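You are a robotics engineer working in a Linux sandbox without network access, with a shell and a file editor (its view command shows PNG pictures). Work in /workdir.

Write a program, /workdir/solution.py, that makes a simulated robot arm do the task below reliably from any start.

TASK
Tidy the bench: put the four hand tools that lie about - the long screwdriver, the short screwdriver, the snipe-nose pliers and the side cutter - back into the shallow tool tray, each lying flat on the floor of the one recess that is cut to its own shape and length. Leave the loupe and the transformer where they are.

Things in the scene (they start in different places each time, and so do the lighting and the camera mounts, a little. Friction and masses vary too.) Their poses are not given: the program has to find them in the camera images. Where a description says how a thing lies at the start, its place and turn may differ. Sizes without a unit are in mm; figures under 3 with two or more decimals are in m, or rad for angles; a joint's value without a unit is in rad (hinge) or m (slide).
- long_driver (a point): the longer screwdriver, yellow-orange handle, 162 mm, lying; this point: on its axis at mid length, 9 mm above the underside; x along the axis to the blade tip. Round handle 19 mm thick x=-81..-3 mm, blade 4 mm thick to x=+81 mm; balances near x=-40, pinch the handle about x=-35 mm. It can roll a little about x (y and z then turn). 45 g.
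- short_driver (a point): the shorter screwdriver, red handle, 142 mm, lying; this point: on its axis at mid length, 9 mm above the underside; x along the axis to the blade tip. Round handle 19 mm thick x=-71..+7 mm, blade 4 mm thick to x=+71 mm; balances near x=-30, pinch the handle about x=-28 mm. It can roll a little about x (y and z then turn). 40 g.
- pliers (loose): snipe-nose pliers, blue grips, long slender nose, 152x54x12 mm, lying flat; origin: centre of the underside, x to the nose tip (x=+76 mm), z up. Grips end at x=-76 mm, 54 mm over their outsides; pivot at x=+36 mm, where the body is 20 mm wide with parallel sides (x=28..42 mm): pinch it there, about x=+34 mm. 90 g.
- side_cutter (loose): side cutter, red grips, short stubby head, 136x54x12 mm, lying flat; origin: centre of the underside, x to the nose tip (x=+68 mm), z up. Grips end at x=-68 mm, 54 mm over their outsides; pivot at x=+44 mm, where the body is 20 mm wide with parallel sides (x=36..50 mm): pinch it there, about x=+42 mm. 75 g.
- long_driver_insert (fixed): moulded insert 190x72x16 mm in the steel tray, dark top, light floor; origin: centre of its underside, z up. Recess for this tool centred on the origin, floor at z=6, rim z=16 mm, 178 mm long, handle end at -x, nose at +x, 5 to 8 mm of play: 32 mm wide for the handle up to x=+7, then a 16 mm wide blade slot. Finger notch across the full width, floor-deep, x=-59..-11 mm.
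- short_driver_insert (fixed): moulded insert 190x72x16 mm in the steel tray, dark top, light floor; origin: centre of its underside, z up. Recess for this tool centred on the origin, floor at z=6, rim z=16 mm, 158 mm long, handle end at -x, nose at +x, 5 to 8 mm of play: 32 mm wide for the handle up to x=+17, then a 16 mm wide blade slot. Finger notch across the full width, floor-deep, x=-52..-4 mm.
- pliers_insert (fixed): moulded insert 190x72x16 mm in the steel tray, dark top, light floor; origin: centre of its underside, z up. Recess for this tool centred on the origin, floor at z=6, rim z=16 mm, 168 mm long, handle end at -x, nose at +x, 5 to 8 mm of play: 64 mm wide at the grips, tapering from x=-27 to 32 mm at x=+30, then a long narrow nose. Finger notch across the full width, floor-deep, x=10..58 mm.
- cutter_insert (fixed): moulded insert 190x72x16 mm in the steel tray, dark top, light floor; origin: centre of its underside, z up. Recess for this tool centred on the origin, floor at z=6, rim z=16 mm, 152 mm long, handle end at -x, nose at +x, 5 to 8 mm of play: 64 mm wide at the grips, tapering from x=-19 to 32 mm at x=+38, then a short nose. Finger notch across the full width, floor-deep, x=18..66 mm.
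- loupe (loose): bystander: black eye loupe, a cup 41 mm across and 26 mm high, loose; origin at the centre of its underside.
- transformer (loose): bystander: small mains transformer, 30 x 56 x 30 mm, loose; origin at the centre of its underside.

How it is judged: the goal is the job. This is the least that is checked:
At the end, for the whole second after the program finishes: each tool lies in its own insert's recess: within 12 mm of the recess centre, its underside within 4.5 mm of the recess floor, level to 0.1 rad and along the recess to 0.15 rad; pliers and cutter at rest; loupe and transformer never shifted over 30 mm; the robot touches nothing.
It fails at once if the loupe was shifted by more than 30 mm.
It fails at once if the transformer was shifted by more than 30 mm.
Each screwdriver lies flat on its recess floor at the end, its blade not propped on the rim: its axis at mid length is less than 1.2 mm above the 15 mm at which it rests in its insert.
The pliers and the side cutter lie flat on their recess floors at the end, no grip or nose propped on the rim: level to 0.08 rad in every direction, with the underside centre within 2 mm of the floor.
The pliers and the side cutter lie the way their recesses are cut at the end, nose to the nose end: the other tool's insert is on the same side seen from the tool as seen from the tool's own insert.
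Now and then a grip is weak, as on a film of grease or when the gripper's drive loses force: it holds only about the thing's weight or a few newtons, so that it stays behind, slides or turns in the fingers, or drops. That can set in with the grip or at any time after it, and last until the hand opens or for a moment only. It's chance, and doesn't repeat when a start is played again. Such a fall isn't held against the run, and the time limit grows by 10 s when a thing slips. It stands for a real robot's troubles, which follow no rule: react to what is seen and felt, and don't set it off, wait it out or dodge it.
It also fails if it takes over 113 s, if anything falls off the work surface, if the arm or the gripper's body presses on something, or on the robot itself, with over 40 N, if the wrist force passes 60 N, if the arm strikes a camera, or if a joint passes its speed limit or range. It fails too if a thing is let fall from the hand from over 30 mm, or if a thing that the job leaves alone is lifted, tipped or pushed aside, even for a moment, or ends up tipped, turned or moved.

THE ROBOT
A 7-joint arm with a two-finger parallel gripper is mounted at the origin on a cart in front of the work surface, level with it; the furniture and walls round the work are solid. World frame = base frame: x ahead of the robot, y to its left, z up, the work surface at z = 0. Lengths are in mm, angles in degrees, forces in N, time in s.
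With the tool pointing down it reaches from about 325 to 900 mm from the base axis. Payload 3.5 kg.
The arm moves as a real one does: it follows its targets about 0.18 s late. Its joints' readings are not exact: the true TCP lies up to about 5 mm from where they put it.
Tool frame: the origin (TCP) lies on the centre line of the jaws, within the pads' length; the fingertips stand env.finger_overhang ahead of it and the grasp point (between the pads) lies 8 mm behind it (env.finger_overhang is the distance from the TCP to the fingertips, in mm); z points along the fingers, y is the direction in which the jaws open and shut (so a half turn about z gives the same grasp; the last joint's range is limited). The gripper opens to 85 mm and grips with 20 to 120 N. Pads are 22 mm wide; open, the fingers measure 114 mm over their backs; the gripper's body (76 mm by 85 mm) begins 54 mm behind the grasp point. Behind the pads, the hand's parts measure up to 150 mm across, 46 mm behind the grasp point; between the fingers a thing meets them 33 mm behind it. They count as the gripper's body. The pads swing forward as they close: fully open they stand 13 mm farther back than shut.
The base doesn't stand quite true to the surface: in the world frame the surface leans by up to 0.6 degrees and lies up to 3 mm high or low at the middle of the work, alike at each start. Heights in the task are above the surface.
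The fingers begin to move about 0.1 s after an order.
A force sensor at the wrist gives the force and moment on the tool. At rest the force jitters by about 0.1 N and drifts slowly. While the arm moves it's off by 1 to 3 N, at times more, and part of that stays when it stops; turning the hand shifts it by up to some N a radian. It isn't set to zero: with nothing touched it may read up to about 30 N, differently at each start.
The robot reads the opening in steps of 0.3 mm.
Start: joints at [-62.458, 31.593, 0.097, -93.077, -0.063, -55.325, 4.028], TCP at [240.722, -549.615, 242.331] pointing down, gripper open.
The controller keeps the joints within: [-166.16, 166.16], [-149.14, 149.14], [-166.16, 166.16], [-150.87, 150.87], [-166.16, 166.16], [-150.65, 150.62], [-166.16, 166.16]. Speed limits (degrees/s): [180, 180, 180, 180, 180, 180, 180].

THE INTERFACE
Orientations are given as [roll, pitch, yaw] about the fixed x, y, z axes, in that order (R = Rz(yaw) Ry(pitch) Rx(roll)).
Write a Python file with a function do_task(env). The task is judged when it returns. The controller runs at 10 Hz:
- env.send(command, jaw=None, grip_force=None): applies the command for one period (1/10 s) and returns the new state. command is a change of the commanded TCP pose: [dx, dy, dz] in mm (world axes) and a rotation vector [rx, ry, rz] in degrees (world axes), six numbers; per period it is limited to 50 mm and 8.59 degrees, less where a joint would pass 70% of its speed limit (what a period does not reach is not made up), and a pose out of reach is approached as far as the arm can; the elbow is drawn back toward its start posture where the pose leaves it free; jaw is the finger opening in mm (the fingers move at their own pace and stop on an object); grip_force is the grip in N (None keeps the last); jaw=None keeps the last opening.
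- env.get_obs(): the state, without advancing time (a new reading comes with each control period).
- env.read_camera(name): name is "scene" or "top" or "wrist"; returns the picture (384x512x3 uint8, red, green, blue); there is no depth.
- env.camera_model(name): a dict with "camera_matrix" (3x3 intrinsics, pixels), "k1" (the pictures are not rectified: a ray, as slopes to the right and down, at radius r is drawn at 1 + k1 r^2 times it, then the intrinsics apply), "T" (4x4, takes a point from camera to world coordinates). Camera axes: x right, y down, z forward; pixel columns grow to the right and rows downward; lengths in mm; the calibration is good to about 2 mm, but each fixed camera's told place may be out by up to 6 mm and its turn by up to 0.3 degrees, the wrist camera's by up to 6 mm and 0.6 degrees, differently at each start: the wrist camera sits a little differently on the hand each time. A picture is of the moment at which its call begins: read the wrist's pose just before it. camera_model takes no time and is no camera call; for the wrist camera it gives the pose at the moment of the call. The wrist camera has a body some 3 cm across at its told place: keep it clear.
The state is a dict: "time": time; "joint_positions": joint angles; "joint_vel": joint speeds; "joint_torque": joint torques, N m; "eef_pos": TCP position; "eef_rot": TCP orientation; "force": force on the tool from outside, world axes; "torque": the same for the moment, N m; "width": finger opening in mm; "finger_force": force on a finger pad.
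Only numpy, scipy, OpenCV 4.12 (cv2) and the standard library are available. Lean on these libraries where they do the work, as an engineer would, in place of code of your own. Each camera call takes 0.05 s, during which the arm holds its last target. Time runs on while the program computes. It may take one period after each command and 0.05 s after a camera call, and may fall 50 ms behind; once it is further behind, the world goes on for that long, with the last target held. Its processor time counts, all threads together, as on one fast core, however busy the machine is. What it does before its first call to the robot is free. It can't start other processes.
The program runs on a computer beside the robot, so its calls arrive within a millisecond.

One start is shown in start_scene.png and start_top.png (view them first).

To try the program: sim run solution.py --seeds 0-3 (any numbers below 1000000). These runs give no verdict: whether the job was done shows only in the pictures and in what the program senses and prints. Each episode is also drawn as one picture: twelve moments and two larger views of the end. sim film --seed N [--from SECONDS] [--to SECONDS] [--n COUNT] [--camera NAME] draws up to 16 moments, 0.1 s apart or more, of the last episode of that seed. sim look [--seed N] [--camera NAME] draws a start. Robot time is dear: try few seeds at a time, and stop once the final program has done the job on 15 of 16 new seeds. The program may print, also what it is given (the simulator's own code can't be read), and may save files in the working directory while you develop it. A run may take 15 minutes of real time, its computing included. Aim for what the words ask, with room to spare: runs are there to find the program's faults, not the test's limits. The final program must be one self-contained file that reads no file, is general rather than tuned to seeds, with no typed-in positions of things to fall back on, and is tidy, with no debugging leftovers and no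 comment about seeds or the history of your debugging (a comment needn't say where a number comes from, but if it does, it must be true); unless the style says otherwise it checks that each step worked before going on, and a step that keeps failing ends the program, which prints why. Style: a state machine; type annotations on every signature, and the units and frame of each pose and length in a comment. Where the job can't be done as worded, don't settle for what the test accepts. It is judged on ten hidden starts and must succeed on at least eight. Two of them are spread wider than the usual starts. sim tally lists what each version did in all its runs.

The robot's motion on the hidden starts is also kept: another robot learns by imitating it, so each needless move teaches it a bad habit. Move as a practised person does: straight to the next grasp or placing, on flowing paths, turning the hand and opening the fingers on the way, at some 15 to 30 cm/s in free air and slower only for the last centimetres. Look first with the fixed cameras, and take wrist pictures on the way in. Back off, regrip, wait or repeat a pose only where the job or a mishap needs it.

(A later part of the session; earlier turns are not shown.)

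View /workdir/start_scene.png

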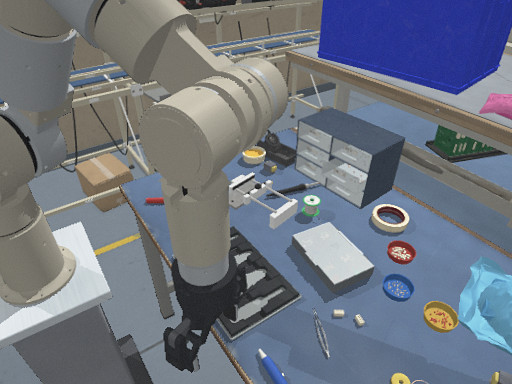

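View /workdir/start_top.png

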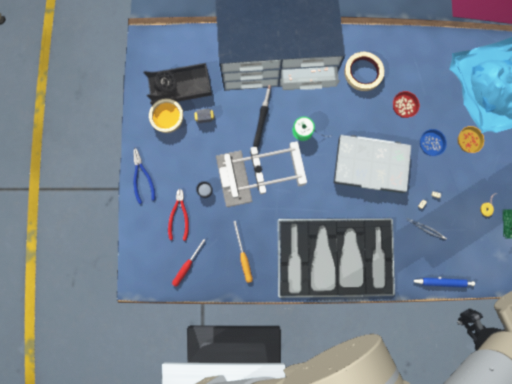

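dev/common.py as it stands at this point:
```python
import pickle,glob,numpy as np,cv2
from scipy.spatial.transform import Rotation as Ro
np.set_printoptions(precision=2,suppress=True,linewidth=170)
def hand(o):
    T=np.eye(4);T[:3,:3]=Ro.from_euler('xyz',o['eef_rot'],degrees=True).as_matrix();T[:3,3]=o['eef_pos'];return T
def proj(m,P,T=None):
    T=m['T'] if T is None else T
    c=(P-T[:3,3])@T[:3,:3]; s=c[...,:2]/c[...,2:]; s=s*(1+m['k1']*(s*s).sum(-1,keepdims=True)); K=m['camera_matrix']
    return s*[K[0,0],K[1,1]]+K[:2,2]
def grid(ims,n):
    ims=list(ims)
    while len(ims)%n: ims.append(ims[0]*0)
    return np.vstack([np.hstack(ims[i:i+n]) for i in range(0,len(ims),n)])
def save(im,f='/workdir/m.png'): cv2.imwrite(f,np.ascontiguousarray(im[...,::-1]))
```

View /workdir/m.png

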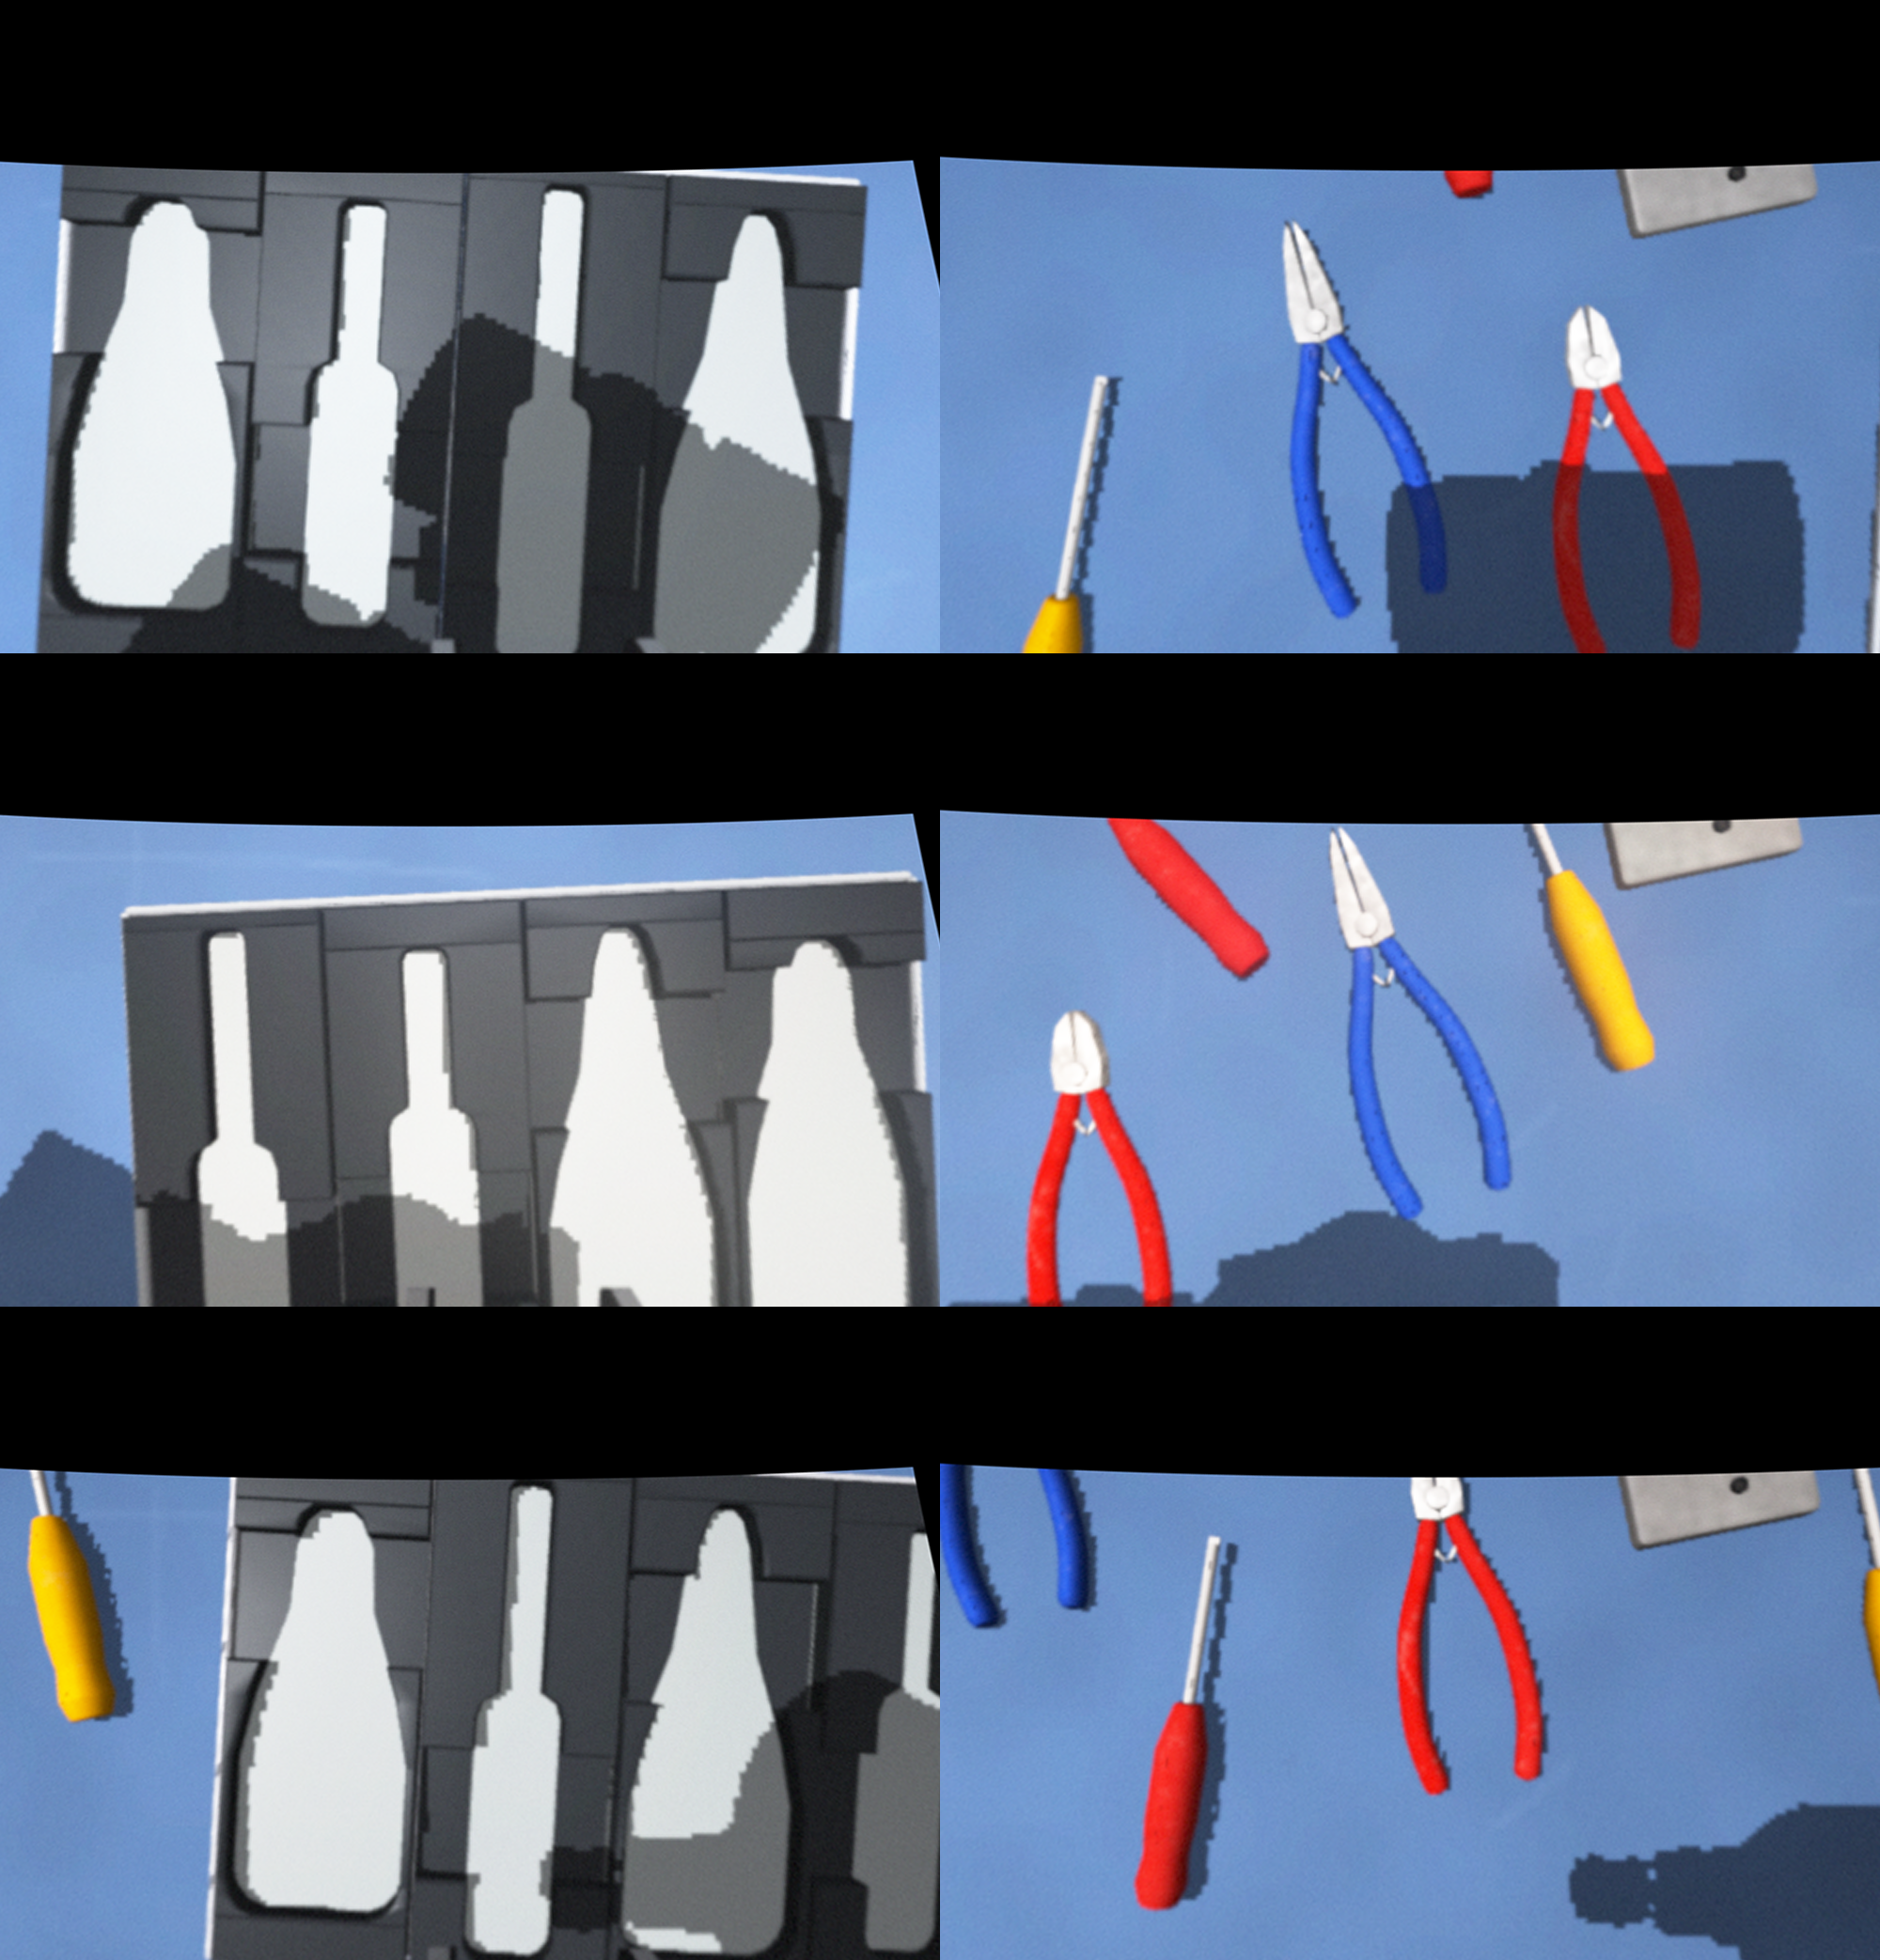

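```bash
cd /workdir; cat > dev/a4.py <<'E'
from common import *
f=sorted(glob.glob('data/s1_*'))[2]
log,pics=pickle.load(open(f,'rb'))
z=lambda im,x,y,w,h,S:cv2.resize(im[y:y+h,x:x+w],None,fx=S,fy=S,interpolation=cv2.INTER_CUBIC)
a=z(pics[0][3],160,100,192,144,5); b=z(pics[1][3],180,130,160,120,6); c=cv2.resize(pics[-3][3],(960,720)); d=z(pics[-1][3],130,130,192,144,5)
save(grid([a,b,c,d],2))
E
python3 dev/a4.py
```

View /workdir/m.png

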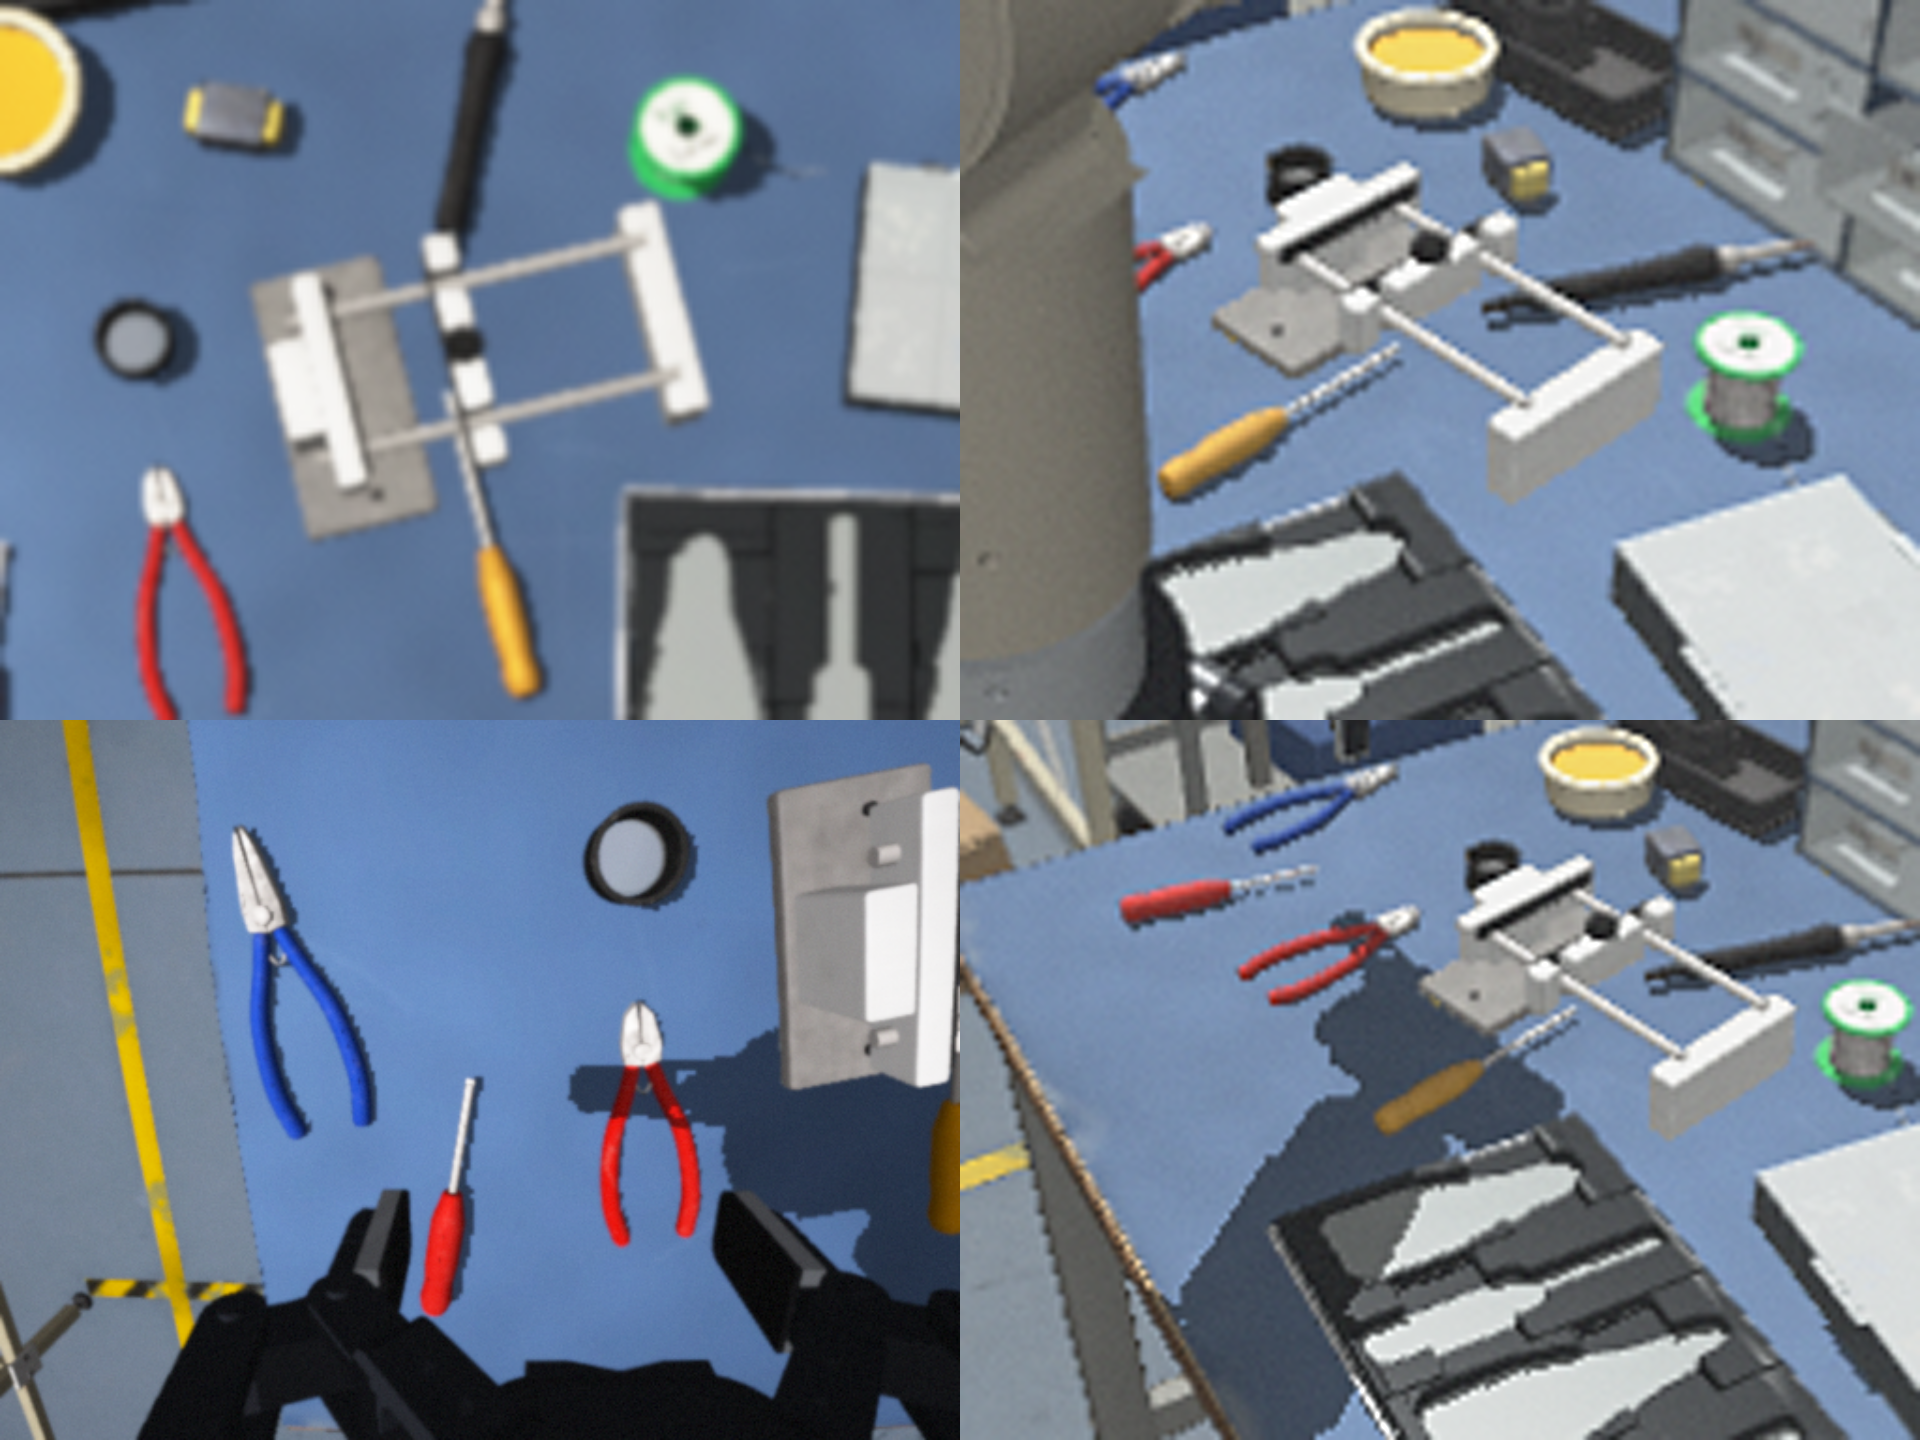

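```bash
cd /workdir; cat > dev/core.py <<'E'
import numpy as np, cv2
from dataclasses import dataclass
from scipy.spatial.transform import Rotation
def pose(p,yaw=0.):
    T=np.eye(4);T[:3,:3]=Rotation.from_euler('z',yaw,degrees=True).as_matrix();T[:3,3]=p;return T
def apply(T,P): return P@T[:3,:3].T+T[:3,3]
def unit(v): return v/np.linalg.norm(v,axis=-1,keepdims=True)
class View:
    def __init__(s,im,m,T=None):
        s.im=im.astype(np.float32);s.K=m['camera_matrix'];s.k1=m['k1'];s.T=m['T'] if T is None else T
    def project(s,P):
        c=(P-s.T[:3,3])@s.T[:3,:3]; q=c[...,:2]/c[...,2:]; q=q*(1+s.k1*(q*q).sum(-1,keepdims=True))
        return (q*s.K.diagonal()[:2]+s.K[:2,2]).astype(np.float32)
    def sample(s,P): return cv2.remap(s.im,s.project(P),None,cv2.INTER_LINEAR,borderValue=(np.nan,)*3)
# rows: centre3, normal3, tangent3, radius, half height, colour3, log flag, part
def side(pts,z,r,h,col,step=4.,log=0,part=0):
    "pts: (x,y[,r]) going +x on the +y side; mirrored"
    pts=np.array(pts,float); d=np.r_[0,np.cumsum(np.linalg.norm(np.diff(pts[:,:2],axis=0),axis=1))]
    n=max(1,round(d[-1]/step)); s=(np.arange(n)+.5)*d[-1]/n
    at=lambda s:np.c_[np.interp(s,d,pts[:,0]),np.interp(s,d,pts[:,1]),0*s]
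    C=at(s)+[0,0,z]; t=unit(at(s+1)-at(s-1)); N=np.c_[-t[:,1],t[:,0],0*s]
    R=np.interp(s,d,pts[:,2]) if pts.shape[1]>2 else 0*s+r
    E=np.c_[C,N,t,R,0*s+h,np.tile(col,(n,1)),0*s+log,0*s+part]
    M=E.copy();M[:,[1,4,7]]*=-1
    return np.vstack([E,M])
def silhouette(E,T,eye):
    e=(eye-T[:3,3])@T[:3,:3]
    m=unit(np.cross(E[:,6:9],E[:,:3]-e)); m*=np.sign((m*E[:,3:6]).sum(1))[:,None]
    P=E[:,:3]+m*E[:,9:10]; P[:,2]+=E[:,10]*np.sign(m[:,2])
    return P,m
def search(v,E,T,reach,thr=12):
    P,m=silhouette(E,T,v.T[:3,3]); Pw=apply(T,P); mw=m@T[:3,:3].T
    px=np.median(np.linalg.norm(Pw-v.T[:3,3],axis=1))/v.K[0,0]; st=px/2; k=int(reach/st)+4
    s=np.arange(-k,k+1)*st
    f=np.einsum('nkc,nc->nk',v.sample(Pw[:,None]+s[None,:,None]*mw[:,None]),E[:,11:14])
    g=f[:,:-4]-f[:,4:]
    lg=E[:,14]>0
    g[lg]=g[lg]*100/(f[lg,:-4]+f[lg,4:]+30)
    g=np.nan_to_num(g); s=s[2:-2]
    i=1+np.argmax((g*np.exp(-.5*(s/reach)**2))[:,1:-1],1); r=np.arange(len(E))
    a,b,c=g[r,i-1],g[r,i],g[r,i+1]
    off=s[i]+st*np.clip(.5*(a-c)/np.minimum(a-2*b+c,-1e-6),-1,1)
    ok=(b>thr)&(i>1)&(i<len(s)-2)
    Q=Pw+off[:,None]*mw
    mw2=unit(np.cross(E[:,6:9]@T[:3,:3].T,Q-v.T[:3,3])); mw2*=np.sign((mw2*mw).sum(1))[:,None]
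    return P,Q,mw2,ok,px,b
def fit(v,E,T0,sig,reaches=(8,4,2,2),thr=12):
    T=T0.copy(); I=np.diag(1/np.r_[sig[:3],np.radians(sig[3:])]**2); x=np.zeros(6)
    for reach in reaches:
        P,Q,m,ok,px,b=search(v,E,T,reach,thr)
        for it in range(4):
            W=apply(T,P); r=((Q-W)*m).sum(1); J=np.c_[m,np.cross(W-T[:3,3],m)]
            sc=max(.6*px,reach/2/(1+it)); w=ok/(1+(r/sc)**2)**2/(1.5*px)**2
            x=x+np.linalg.solve(I+(J.T*w)@J,(J.T*w)@r-I@x)
            T[:3,3]=T0[:3,3]+x[:3];T[:3,:3]=Rotation.from_rotvec(x[3:]).as_matrix()@T0[:3,:3]
    r=((Q-apply(T,P))*m).sum(1)
    return T,r,ok,Q,b
GREY=np.ones(3)/3
def pads(w,t=7.3,tip=11.):
    z=tip-(56.8-np.sqrt(57.15**2-(w/2-6)**2)); rows=[]
    def line(a,b,n,k,part):
        a,b=np.array(a,float),np.array(b,float)
        for s in (np.arange(k)+.5)/k: rows.append(np.r_[a+(b-a)*s,n,unit(b-a),0,0,-GREY,1,part])
    for g in(-1,1):
        y=g*w/2; o=0 if g<0 else 10
        line([11,y+g,z],[11,y+g*(t-1),z],[1,0,1],5,o)
        line([9,y,z],[-9,y,z],[0,-g,0],8,o+1)
        line([-11,y,z-3],[-11,y,z-28],[0,-g,0],10,o+2)
        line([11,y+g*t,z-1],[11,y+g*t,z-9],[0,g,0],4,o+3)
    return np.array(rows)
E
cat > dev/a5.py <<'E'
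from common import *
import core
from core import *
out=[]
for k,f in enumerate(sorted(glob.glob('data/s1_*'))):
    log,pics=pickle.load(open(f,'rb'))
    W=[p for p in pics if p[0]=='wrist']
    print()
    for i,(n,o,m,im) in enumerate(W):
        H=hand(o); v=View(im,m,np.linalg.inv(H)@m['T']); E=pads(o['width'])
        best=None
        for dx in(-6,-3,0):
          for dy in (-4,0,4):
            T,r,ok,Q,b=fit(v,E,pose([dx,dy,0]),[9,9,5,.001,.001,.001],(4,2,1.5,1),8)
            q=(ok&(abs(r)<.5)).sum()
            if best is None or q>best[0]: best=q,T,r,ok,Q
        q,T,r,ok,Q=best
        print(i,round(o['width']),q,T[:3,3],np.array([np.median(r[E[:,15]==p]) for p in (0,1,2,3,10,11,12,13)]))
        if i in(3,13,17):
            S=3; x0,y0=190,220
            c=cv2.resize(im[y0:y0+130,x0:x0+260],None,fx=S,fy=S,interpolation=cv2.INTER_CUBIC)
            for u in v.project(apply(T,E[:,:3])): cv2.circle(c,tuple(int(a) for a in (u-[x0,y0]+.5)*S),1,(255,0,0),-1)
            out.append(c)
save(grid(out,3))
E
python3 dev/a5.py
```

View /workdir/m.png

```text

0 86 21 [0.64 5.15 0.8 ] [-0.12  0.1  -0.02  0.06 -0.77 -0.24  0.11 -0.66]
1 86 27 [-1.23  3.93 -2.38] [ 0.05  0.53  0.03 -0.12  1.25  0.33  0.06  0.69]
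2 86 18 [ 2.11  2.03 -5.  ] [ 0.21 -0.48 -0.14 -0.16 -0.98 -0.32 -0.07 -0.4 ]
3 86 18 [ 1.55  1.16 -2.27] [-0.18 -0.76 -0.09 -0.25 -0.06  0.93 -0.12  0.42]
4 86 15 [ 1.82  1.09 -1.71] [ 0.8  -0.88 -0.13 -0.06 -0.33  0.83 -0.22  1.36]
5 86 22 [ 2.33  0.83 -6.69] [-0.85 -0.02 -0.02  0.03 -0.75 -0.84 -0.19  0.03]
6 86 15 [-8.61 -1.58  2.81] [ 0.07  0.07  0.01  0.06 -0.04 -0.93 -0.47 -0.39]
7 86 15 [ 5.58 -2.29  0.35] [ 0.54  0.49 -0.03 -0.28 -0.08 -0.07 -0.11 -0.26]
8 86 16 [-7.48 -1.04  1.09] [ 0.04 -0.42  0.2  -0.18 -0.85  0.62 -0.45 -1.05]
9 40 20 [-5.9   1.48 -0.4 ] [-0.11 -0.04 -0.08 -0.77  0.17  0.83  0.39  0.64]
10 40 23 [-3.97  1.82 -3.59] [-0.23 -0.54 -0.06 -0.53  0.15 -0.9   1.28  0.13]
11 40 21 [2.84 1.52 2.36] [ 0.04 -0.21  0.13  0.07  0.6   0.92 -0.   -1.12]
12 40 15 [-4.41  1.93 -2.66] [ 1.16 -0.66 -0.08  1.17 -0.01  1.43  1.24  0.13]
13 40 17 [-3.    1.18  0.54] [-0.8  -0.02  0.68  0.74  0.02  0.97  1.36 -0.26]
14 40 18 [-3.89  1.47 -4.08] [ 1.39 -0.25 -0.21  0.84 -0.06  1.41  1.11  0.12]
15 40 20 [-4.1   1.69 -2.56] [-0.01 -0.47  0.01  1.17 -0.47  1.4   1.36  0.1 ]
16 20 18 [-5.41  2.52 -1.52] [-0.11  0.63  0.29  0.11  0.35 -1.31  1.41  0.03]
17 85 16 [ 2.48  0.04 -0.47] [-0.19 -0.16  0.2   0.22 -0.7  -0.02 -0.04  0.99]

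0 86 19 [-8.22  3.49 -2.32] [-0.51  1.29  0.02  0.28 -1.49 -0.22  0.43 -1.76]
1 86 18 [-0.95  3.77 -1.95] [-0.45  0.49  0.01 -0.83  0.76 -0.15 -0.06  0.35]
2 86 14 [ 5.23 -5.17 -0.98] [ 0.47 -0.34  0.12  0.02  1.    0.99 -0.46 -0.33]
3 86 13 [ 0.09 -0.26 -2.04] [ 0.02  0.34 -0.28 -0.37 -0.15  0.11  0.03 -0.04]
4 86 13 [-5.45 -6.83 -0.62] [-0.01 -0.02 -0.08 -1.4   1.4  -0.35  0.22  1.41]
5 86 16 [-5.39 -6.35 -0.58] [ 0.   -0.32 -0.06 -1.52 -0.93 -0.18 -0.53  1.49]
6 86 13 [ 3.3  -6.23 -0.44] [-0.04 -0.16  0.22  0.54 -0.18 -0.21 -0.67  0.04]
7 86 15 [-2.99 -7.49 -0.42] [-0.21  0.1  -0.21 -0.29  0.53 -0.48 -0.74  0.33]
8 86 17 [-1.04 -6.83 -0.63] [ 1.29 -0.24  0.06 -0.86 -0.   -0.38  0.72  1.26]
9 40 16 [-3.1  -5.8   0.29] [ 1.46  0.06 -0.11  0.32  1.41  0.65  0.32 -0.39]
10 40 28 [-3.82 -5.65 -2.19] [ 0.02  0.   -0.07  1.15  1.34 -0.16  0.79 -0.74]
11 40 21 [-7.16 -6.08  4.84] [-0.08  0.23 -0.06  1.15  0.37  0.32  0.33  1.08]
12 40 20 [-6.71 -6.    3.1 ] [-0.19  0.08 -0.04 -0.76  0.78  0.47 -0.59  1.24]
13 40 15 [-0.01 -5.74  0.17] [ 0.22  0.03 -0.06 -0.88 -0.89  0.42  1.26 -0.31]
14 40 17 [-13.53   3.11   1.63] [ 0.41  1.09  0.71 -0.08  0.77  0.12 -0.11 -0.14]
15 40 17 [ 7.26 -5.55  0.18] [ 0.15  0.15 -0.06  1.37 -0.12  0.09 -0.22 -0.42]
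16 20 18 [11.61 -4.62  3.68] [-0.93  0.11  0.03 -0.07  0.02  0.36 -0.23 -0.12]
17 85 13 [-1.17 -6.07 -1.39] [ 0.48 -0.16  0.19 -0.11 -0.37  0.75  0.83  0.96]

0 86 24 [-1.92  0.11 -3.97] [ 0.47  0.16 -0.08  0.36  1.25 -0.34 -0.34  0.27]
1 86 27 [-1.7   0.11 -4.14] [ 0.81 -0.1  -0.13 -0.39  0.11 -0.08 -0.1  -0.25]
2 86 27 [-2.04  0.36 -3.91] [-0.3  -0.31 -0.12  0.21  0.75 -0.15 -0.03 -0.7 ]
3 86 29 [-2.12  0.49 -3.63] [ 0.63  0.18 -0.13  1.35  0.29 -0.07 -0.02  0.51]
4 86 26 [-2.54  0.59 -6.88] [-0.13 -0.34 -0.22 -0.92  0.96 -0.06 -0.05 -0.47]
5 86 26 [-2.12  0.38 -3.83] [-0.01 -0.06 -0.02 -0.21  0.81 -0.2  -0.01 -0.14]
6 86 31 [-1.73  0.38 -4.06] [ 1.36 -0.12 -0.15  0.06  0.79 -0.23 -0.03  0.14]
7 86 23 [-1.53  0.14 -4.23] [ 0.27 -0.42 -0.27 -0.4   1.1  -0.13 -0.09 -1.32]
8 86 19 [-0.72 -0.04 -5.22] [-0.43 -0.17 -0.07 -0.05 -0.76 -0.97 -0.1  -0.72]
9 40 19 [ 0.7   0.07 -5.33] [ 0.58 -0.38 -0.07  0.45 -0.06 -1.34 -0.86  1.71]
10 40 27 [ 1.92 -0.09 -0.43] [-0.02 -0.19  0.    0.24 -0.62  0.99 -0.12 -0.48]
11 40 19 [ 2.66 -0.14 -0.69] [ 0.35 -0.19  0.05  0.33  0.98  1.26 -0.75  0.58]
12 40 24 [ 1.52 -0.13 -0.68] [ 0.97 -0.19  0.12 -0.02 -0.01  1.11 -0.33  0.94]
13 40 21 [ 9.48 -0.31  1.85] [-0.72 -0.07  0.02 -0.34  0.17  0.82  0.08  1.24]
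14 40 17 [ 1.65 -0.11  0.25] [ 0.39 -0.22  0.05 -0.66 -0.16  1.03 -0.15 -0.02]
15 40 20 [ 1.11 -0.17  0.28] [-1.14 -0.18  0.08  0.42  0.37  0.96 -0.03  0.14]
16 20 16 [5.76 1.35 0.34] [-0.91 -0.47 -0.05 -0.15 -1.86  0.63 -0.03 -0.75]
17 85 33 [-1.39 -0.05 -5.04] [-0.   -0.09  0.01 -0.52 -0.29 -0.04 -0.14  0.41]
/workdir/dev/core.py:38: RuntimeWarning: divide by zero encountered in divide
  g[lg]=g[lg]*100/(f[lg,:-4]+f[lg,4:]+30)
/workdir/dev/core.py:42: RuntimeWarning: overflow encountered in multiply
  off=s[i]+st*np.clip(.5*(a-c)/np.minimum(a-2*b+c,-1e-6),-1,1)
```

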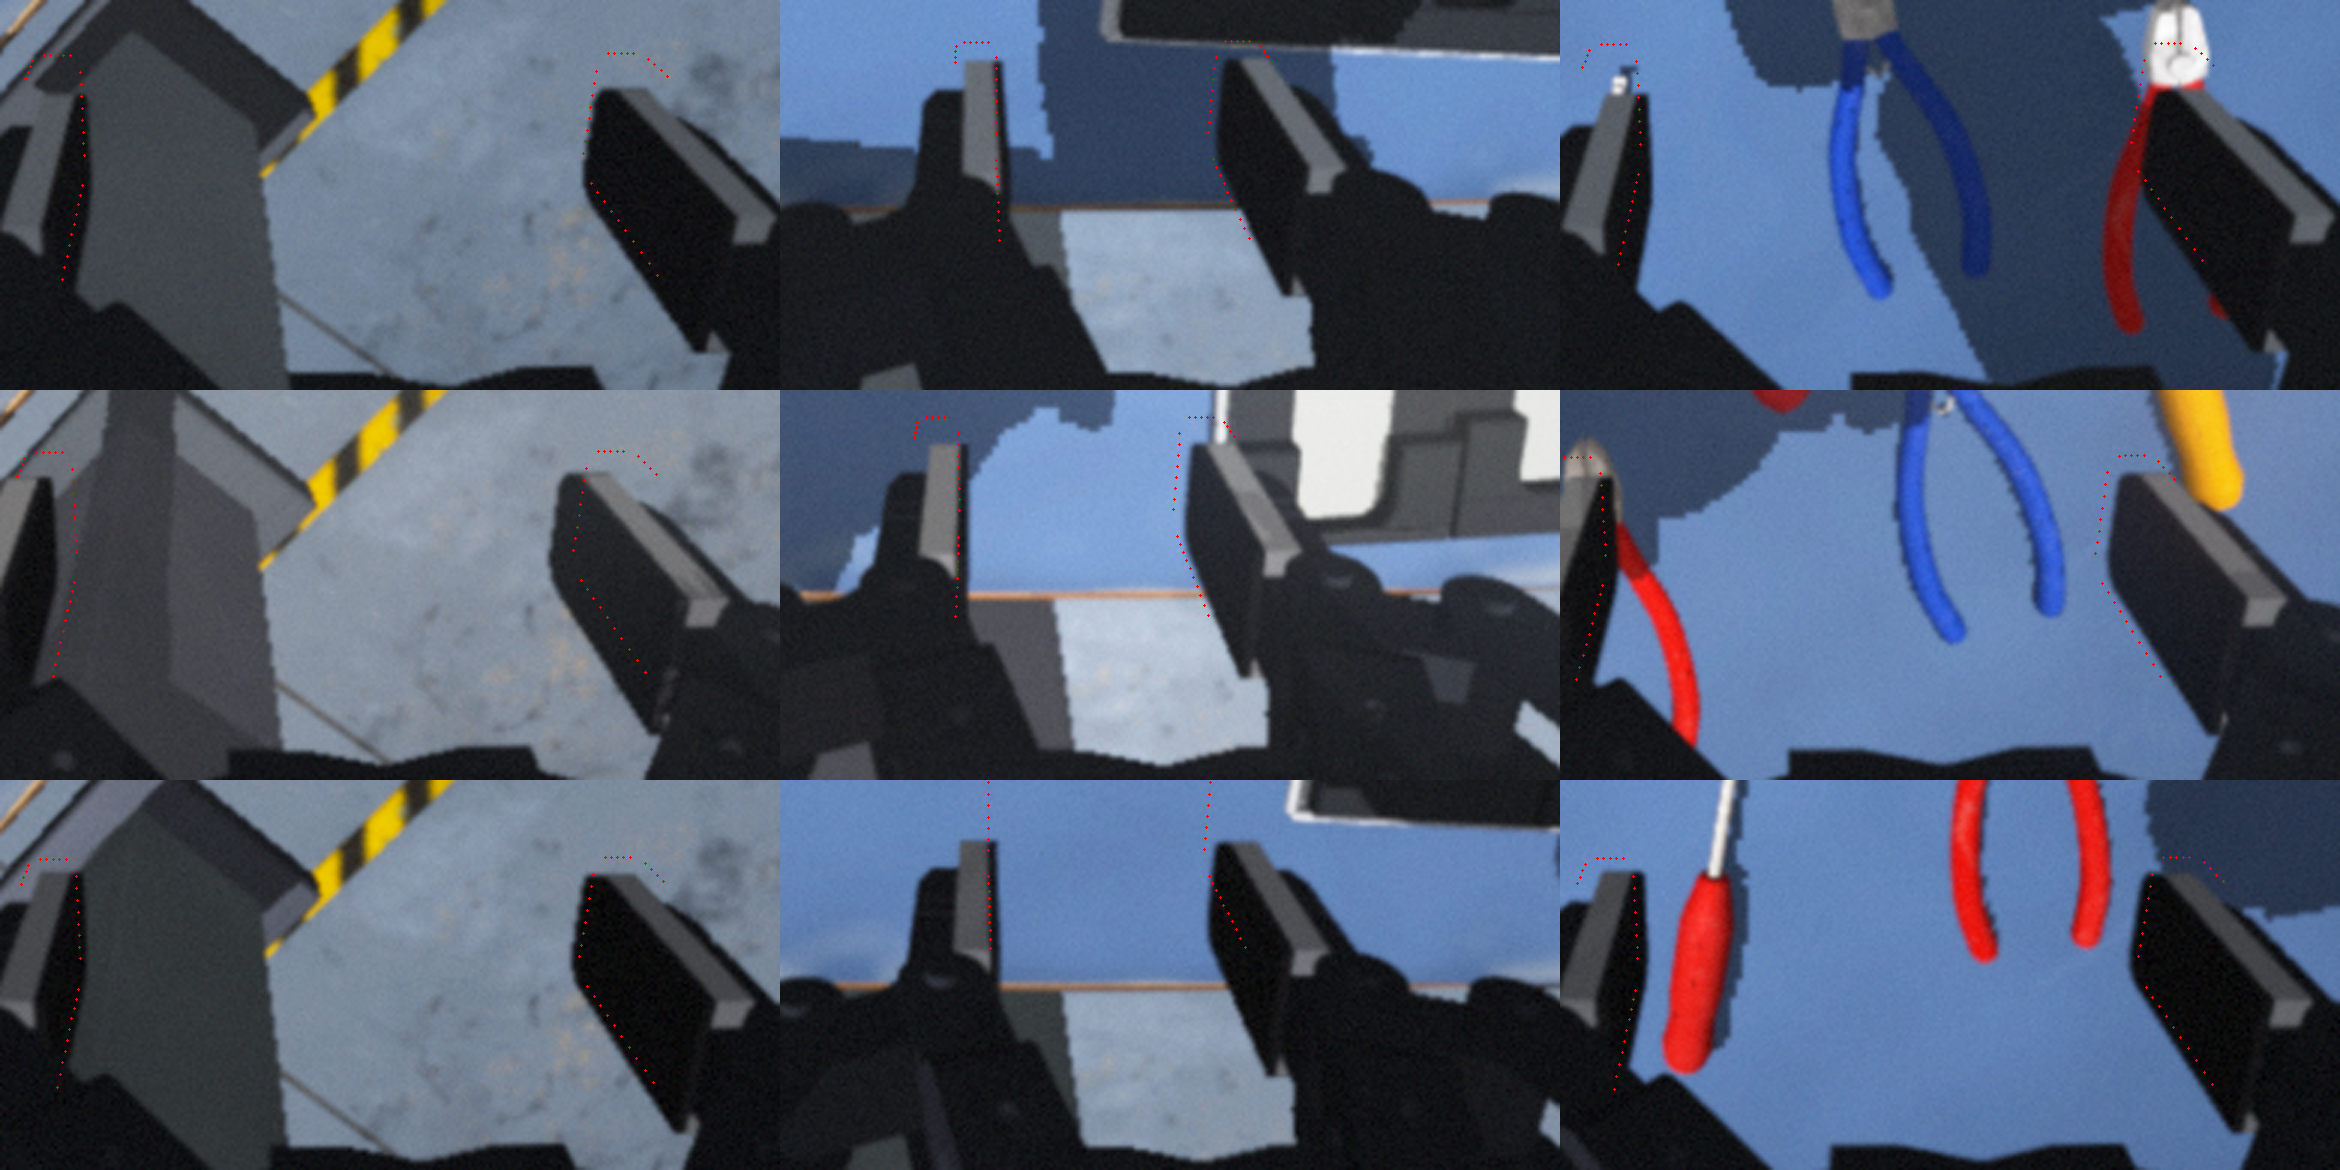

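```bash
cd /workdir; sed -i 's|g\[lg\]\*100/(f\[lg,:-4\]+f\[lg,4:\]+30)|g[lg]*100/(abs(f[lg,:-4]+f[lg,4:])+30)|; s|def pads(w,t=7.3,tip=11.):|def pads(w,t=7.3,tip=11.,hw=8.):|; s|line(\[11,|line([hw,|; s|\],\[11,|],[hw,|; s|\[-11,|[-hw,|g; s|line(\[9,y,z\],\[-9,y,z\]|line([hw-2,y,z],[2-hw,y,z]|' dev/core.py; sed -i 's/in(-6,-3,0)/in(-3,0,3)/' dev/a5.py; python3 dev/a5.py
```

View /workdir/m.png

```text

0 86 36 [-2.86  2.37 -1.34] [-0.19 -0.61  0.4   0.15  0.04  0.01  1.36  0.81]
1 86 35 [-2.82  2.23 -1.57] [-0.14 -0.39  0.45 -0.04  0.16  0.01  1.42  0.94]
2 86 29 [-4.98  1.48  1.49] [ 0.11 -0.03  0.84  0.02  0.48 -1.46 -0.02 -0.62]
3 86 39 [-5.85  2.13 -1.89] [ 0.01 -0.18  0.13  0.1   0.27  0.05 -0.06 -0.41]
4 86 37 [-5.83  2.09 -1.96] [-0.4  -0.16  0.18 -0.65  0.73  0.07 -0.06 -0.52]
5 86 38 [-5.86  2.12 -1.89] [-0.23 -0.19  0.11 -0.87  0.77  0.05 -0.08 -0.54]
6 86 38 [-5.77  2.1  -1.89] [-1.39 -0.17  0.16 -1.05 -0.03  0.03 -0.03 -0.51]
7 86 39 [-5.88  2.16 -1.9 ] [-0.25 -0.27  0.19 -0.8   0.84  0.04 -0.05 -0.49]
8 86 37 [-5.62  2.03 -1.97] [-0.25 -0.1   0.13 -0.72  0.21  0.   -0.03 -0.56]
9 40 33 [-8.46  3.29  2.27] [ 0.41  0.05  0.32 -1.25 -0.38  0.14  0.02 -1.42]
10 40 32 [-8.12  3.2   1.82] [ 0.44 -0.    0.38 -1.33  0.42  0.02  0.06 -1.45]
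11 40 33 [-8.25  3.2   1.56] [ 0.66 -0.03  0.38 -1.43 -0.01 -0.    0.04 -1.44]
12 40 31 [-3.77  2.72  0.36] [-0.01 -0.13  0.57  0.02 -0.9  -0.    1.31 -1.98]
13 40 30 [-3.72  2.75  0.25] [-0.   -0.18  0.58  0.06 -1.29  0.02  1.24 -0.96]
14 40 35 [-3.81  2.74  0.54] [-0.05 -0.19  0.41  0.05 -1.48  0.02  1.46 -1.09]
15 40 35 [-3.98  2.77  0.26] [-0.04 -0.26  0.41  0.06 -1.11  0.01  1.45 -1.33]
16 20 20 [-6.9   2.44 -0.39] [-0.36 -1.52 -0.06  1.42  0.28  0.   -0.   -1.26]
17 85 33 [-4.9   1.28  1.42] [ 0.01 -0.06  0.83 -0.1   0.49  0.1  -0.   -0.57]

0 86 36 [-5.   -3.99 -1.57] [ 0.26 -0.1   0.03 -0.59  0.53  0.02 -0.01 -0.67]
1 86 37 [-5.01 -3.97 -1.51] [-0.45 -0.06  0.    0.19  0.58  0.03 -0.01 -0.76]
2 86 37 [-5.   -3.97 -1.57] [ 0.53 -0.04  0.02 -0.32  0.59  0.04 -0.01 -0.69]
3 86 36 [-5.14 -3.88 -1.38] [ 0.82 -0.07  0.05 -1.12  0.55  0.04 -0.03 -0.71]
4 86 39 [-5.17 -3.87 -1.31] [ 0.27 -0.15  0.1  -0.2   0.57  0.04 -0.02 -0.62]
5 86 37 [-5.15 -3.86 -1.29] [ 0.23 -0.16  0.06 -0.46  0.53  0.01  0.01 -0.71]
6 86 38 [-5.16 -3.88 -1.32] [ 0.25 -0.09  0.1  -0.81  0.49  0.02 -0.02 -0.72]
7 86 36 [-5.12 -3.86 -1.21] [-0.02 -0.1   0.08 -1.09  0.6   0.08 -0.01 -0.73]
8 86 36 [-5.18 -3.85 -1.11] [ 0.21 -0.22  0.12 -0.45 -0.18  0.05 -0.04 -0.73]
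9 40 32 [-1.06 -4.02 -2.55] [ 0.31 -0.07  0.08 -0.74  0.05 -0.05  1.36 -0.01]
10 40 29 [-1.59 -3.84 -1.23] [-1.35 -0.22  0.09  1.4  -0.15  0.02  1.38  0.12]
11 40 34 [-4.8  -3.91 -1.28] [-0.1   0.18 -0.05  1.32 -0.46 -0.02 -0.02  1.4 ]
12 40 34 [-4.31 -4.09 -1.61] [ 0.31 -0.05  0.06  1.28  0.18 -0.    0.02  1.41]
13 40 33 [-4.41 -4.1  -2.6 ] [-0.78 -0.05  0.02  1.34 -0.15 -0.02 -0.01 -1.37]
14 40 36 [-4.34 -4.08 -2.39] [-0.37 -0.02 -0.01  1.35  0.5  -0.02 -0.    0.25]
15 40 35 [-4.42 -4.08 -2.5 ] [-0.17 -0.03 -0.01  1.38 -0.8  -0.02  0.   -1.39]
16 20 21 [-3.01 -2.95  2.02] [ 1.15  0.15  0.93 -1.47  0.04  0.06  1.11 -0.19]
17 85 38 [-4.98 -3.98 -1.68] [-0.19 -0.06  0.04 -0.88 -0.46  0.02 -0.02 -0.65]

0 86 44 [-3.84  1.17 -0.15] [ 0.08 -0.29  0.2   0.17 -0.79  0.03  0.03  0.4 ]
1 86 39 [-4.07  1.09 -0.23] [ 0.31 -0.17  0.22  0.1  -0.54  0.03  0.37  0.68]
2 86 39 [-3.79  1.06 -0.41] [ 0.18 -0.1   0.48 -0.01 -0.64  0.06  0.77  0.45]
3 86 36 [-3.42  1.18 -0.21] [ 0.15 -0.18  0.47 -0.04 -0.78  0.08  0.24  0.1 ]
4 86 39 [-7.6   0.88 -0.44] [-0.09  0.14 -0.05 -0.79  0.12 -0.02  0.01 -0.68]
5 86 36 [-7.58  0.89 -0.6 ] [-0.47  0.11 -0.09 -0.61  0.55 -0.02  0.02 -0.72]
6 86 37 [-3.66  1.34  0.11] [ 0.01 -0.35  0.26  0.62 -0.72  0.06  0.15  0.18]
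7 86 35 [-3.67  1.14 -0.03] [ 0.16 -0.18  0.49 -0.07 -0.63  0.02  0.66 -0.54]
8 86 37 [-4.09  1.12 -0.04] [ 0.53 -0.28  0.21  0.08 -0.41  0.06  0.65 -0.12]
9 40 32 [-3.32  1.34  0.36] [ 1.17 -0.03  0.05  1.24  0.04  0.01  1.39  0.51]
10 40 33 [-8.03  1.33 -0.21] [-0.27  0.01  0.21  0.01 -0.01 -0.    0.01 -1.4 ]
11 40 39 [-3.73  1.34  0.24] [ 0.04 -0.08  0.03 -0.43 -1.57 -0.04  1.45 -0.14]
12 40 41 [-3.91  1.39  0.33] [ 0.11 -0.08  0.07 -0.41 -0.55 -0.03  1.41 -0.06]
13 40 40 [-3.83  1.34  0.15] [ 0.24 -0.07  0.06 -0.44 -0.14 -0.02  1.4  -0.03]
14 40 41 [-3.84  1.36  0.18] [ 0.15 -0.06  0.05 -0.45 -0.13 -0.03  1.41 -0.05]
15 40 41 [-3.82  1.33  0.16] [ 0.11 -0.07  0.05 -0.48 -0.15 -0.03  1.41 -0.05]
16 20 30 [-4.99  1.96  2.21] [ 0.08  0.89 -0.39 -0.04  0.01  0.02  1.14 -0.19]
17 85 36 [-3.38  1.16 -0.36] [ 0.07 -0.37  0.24 -0.1  -0.74 -0.    0.19 -1.09]
```

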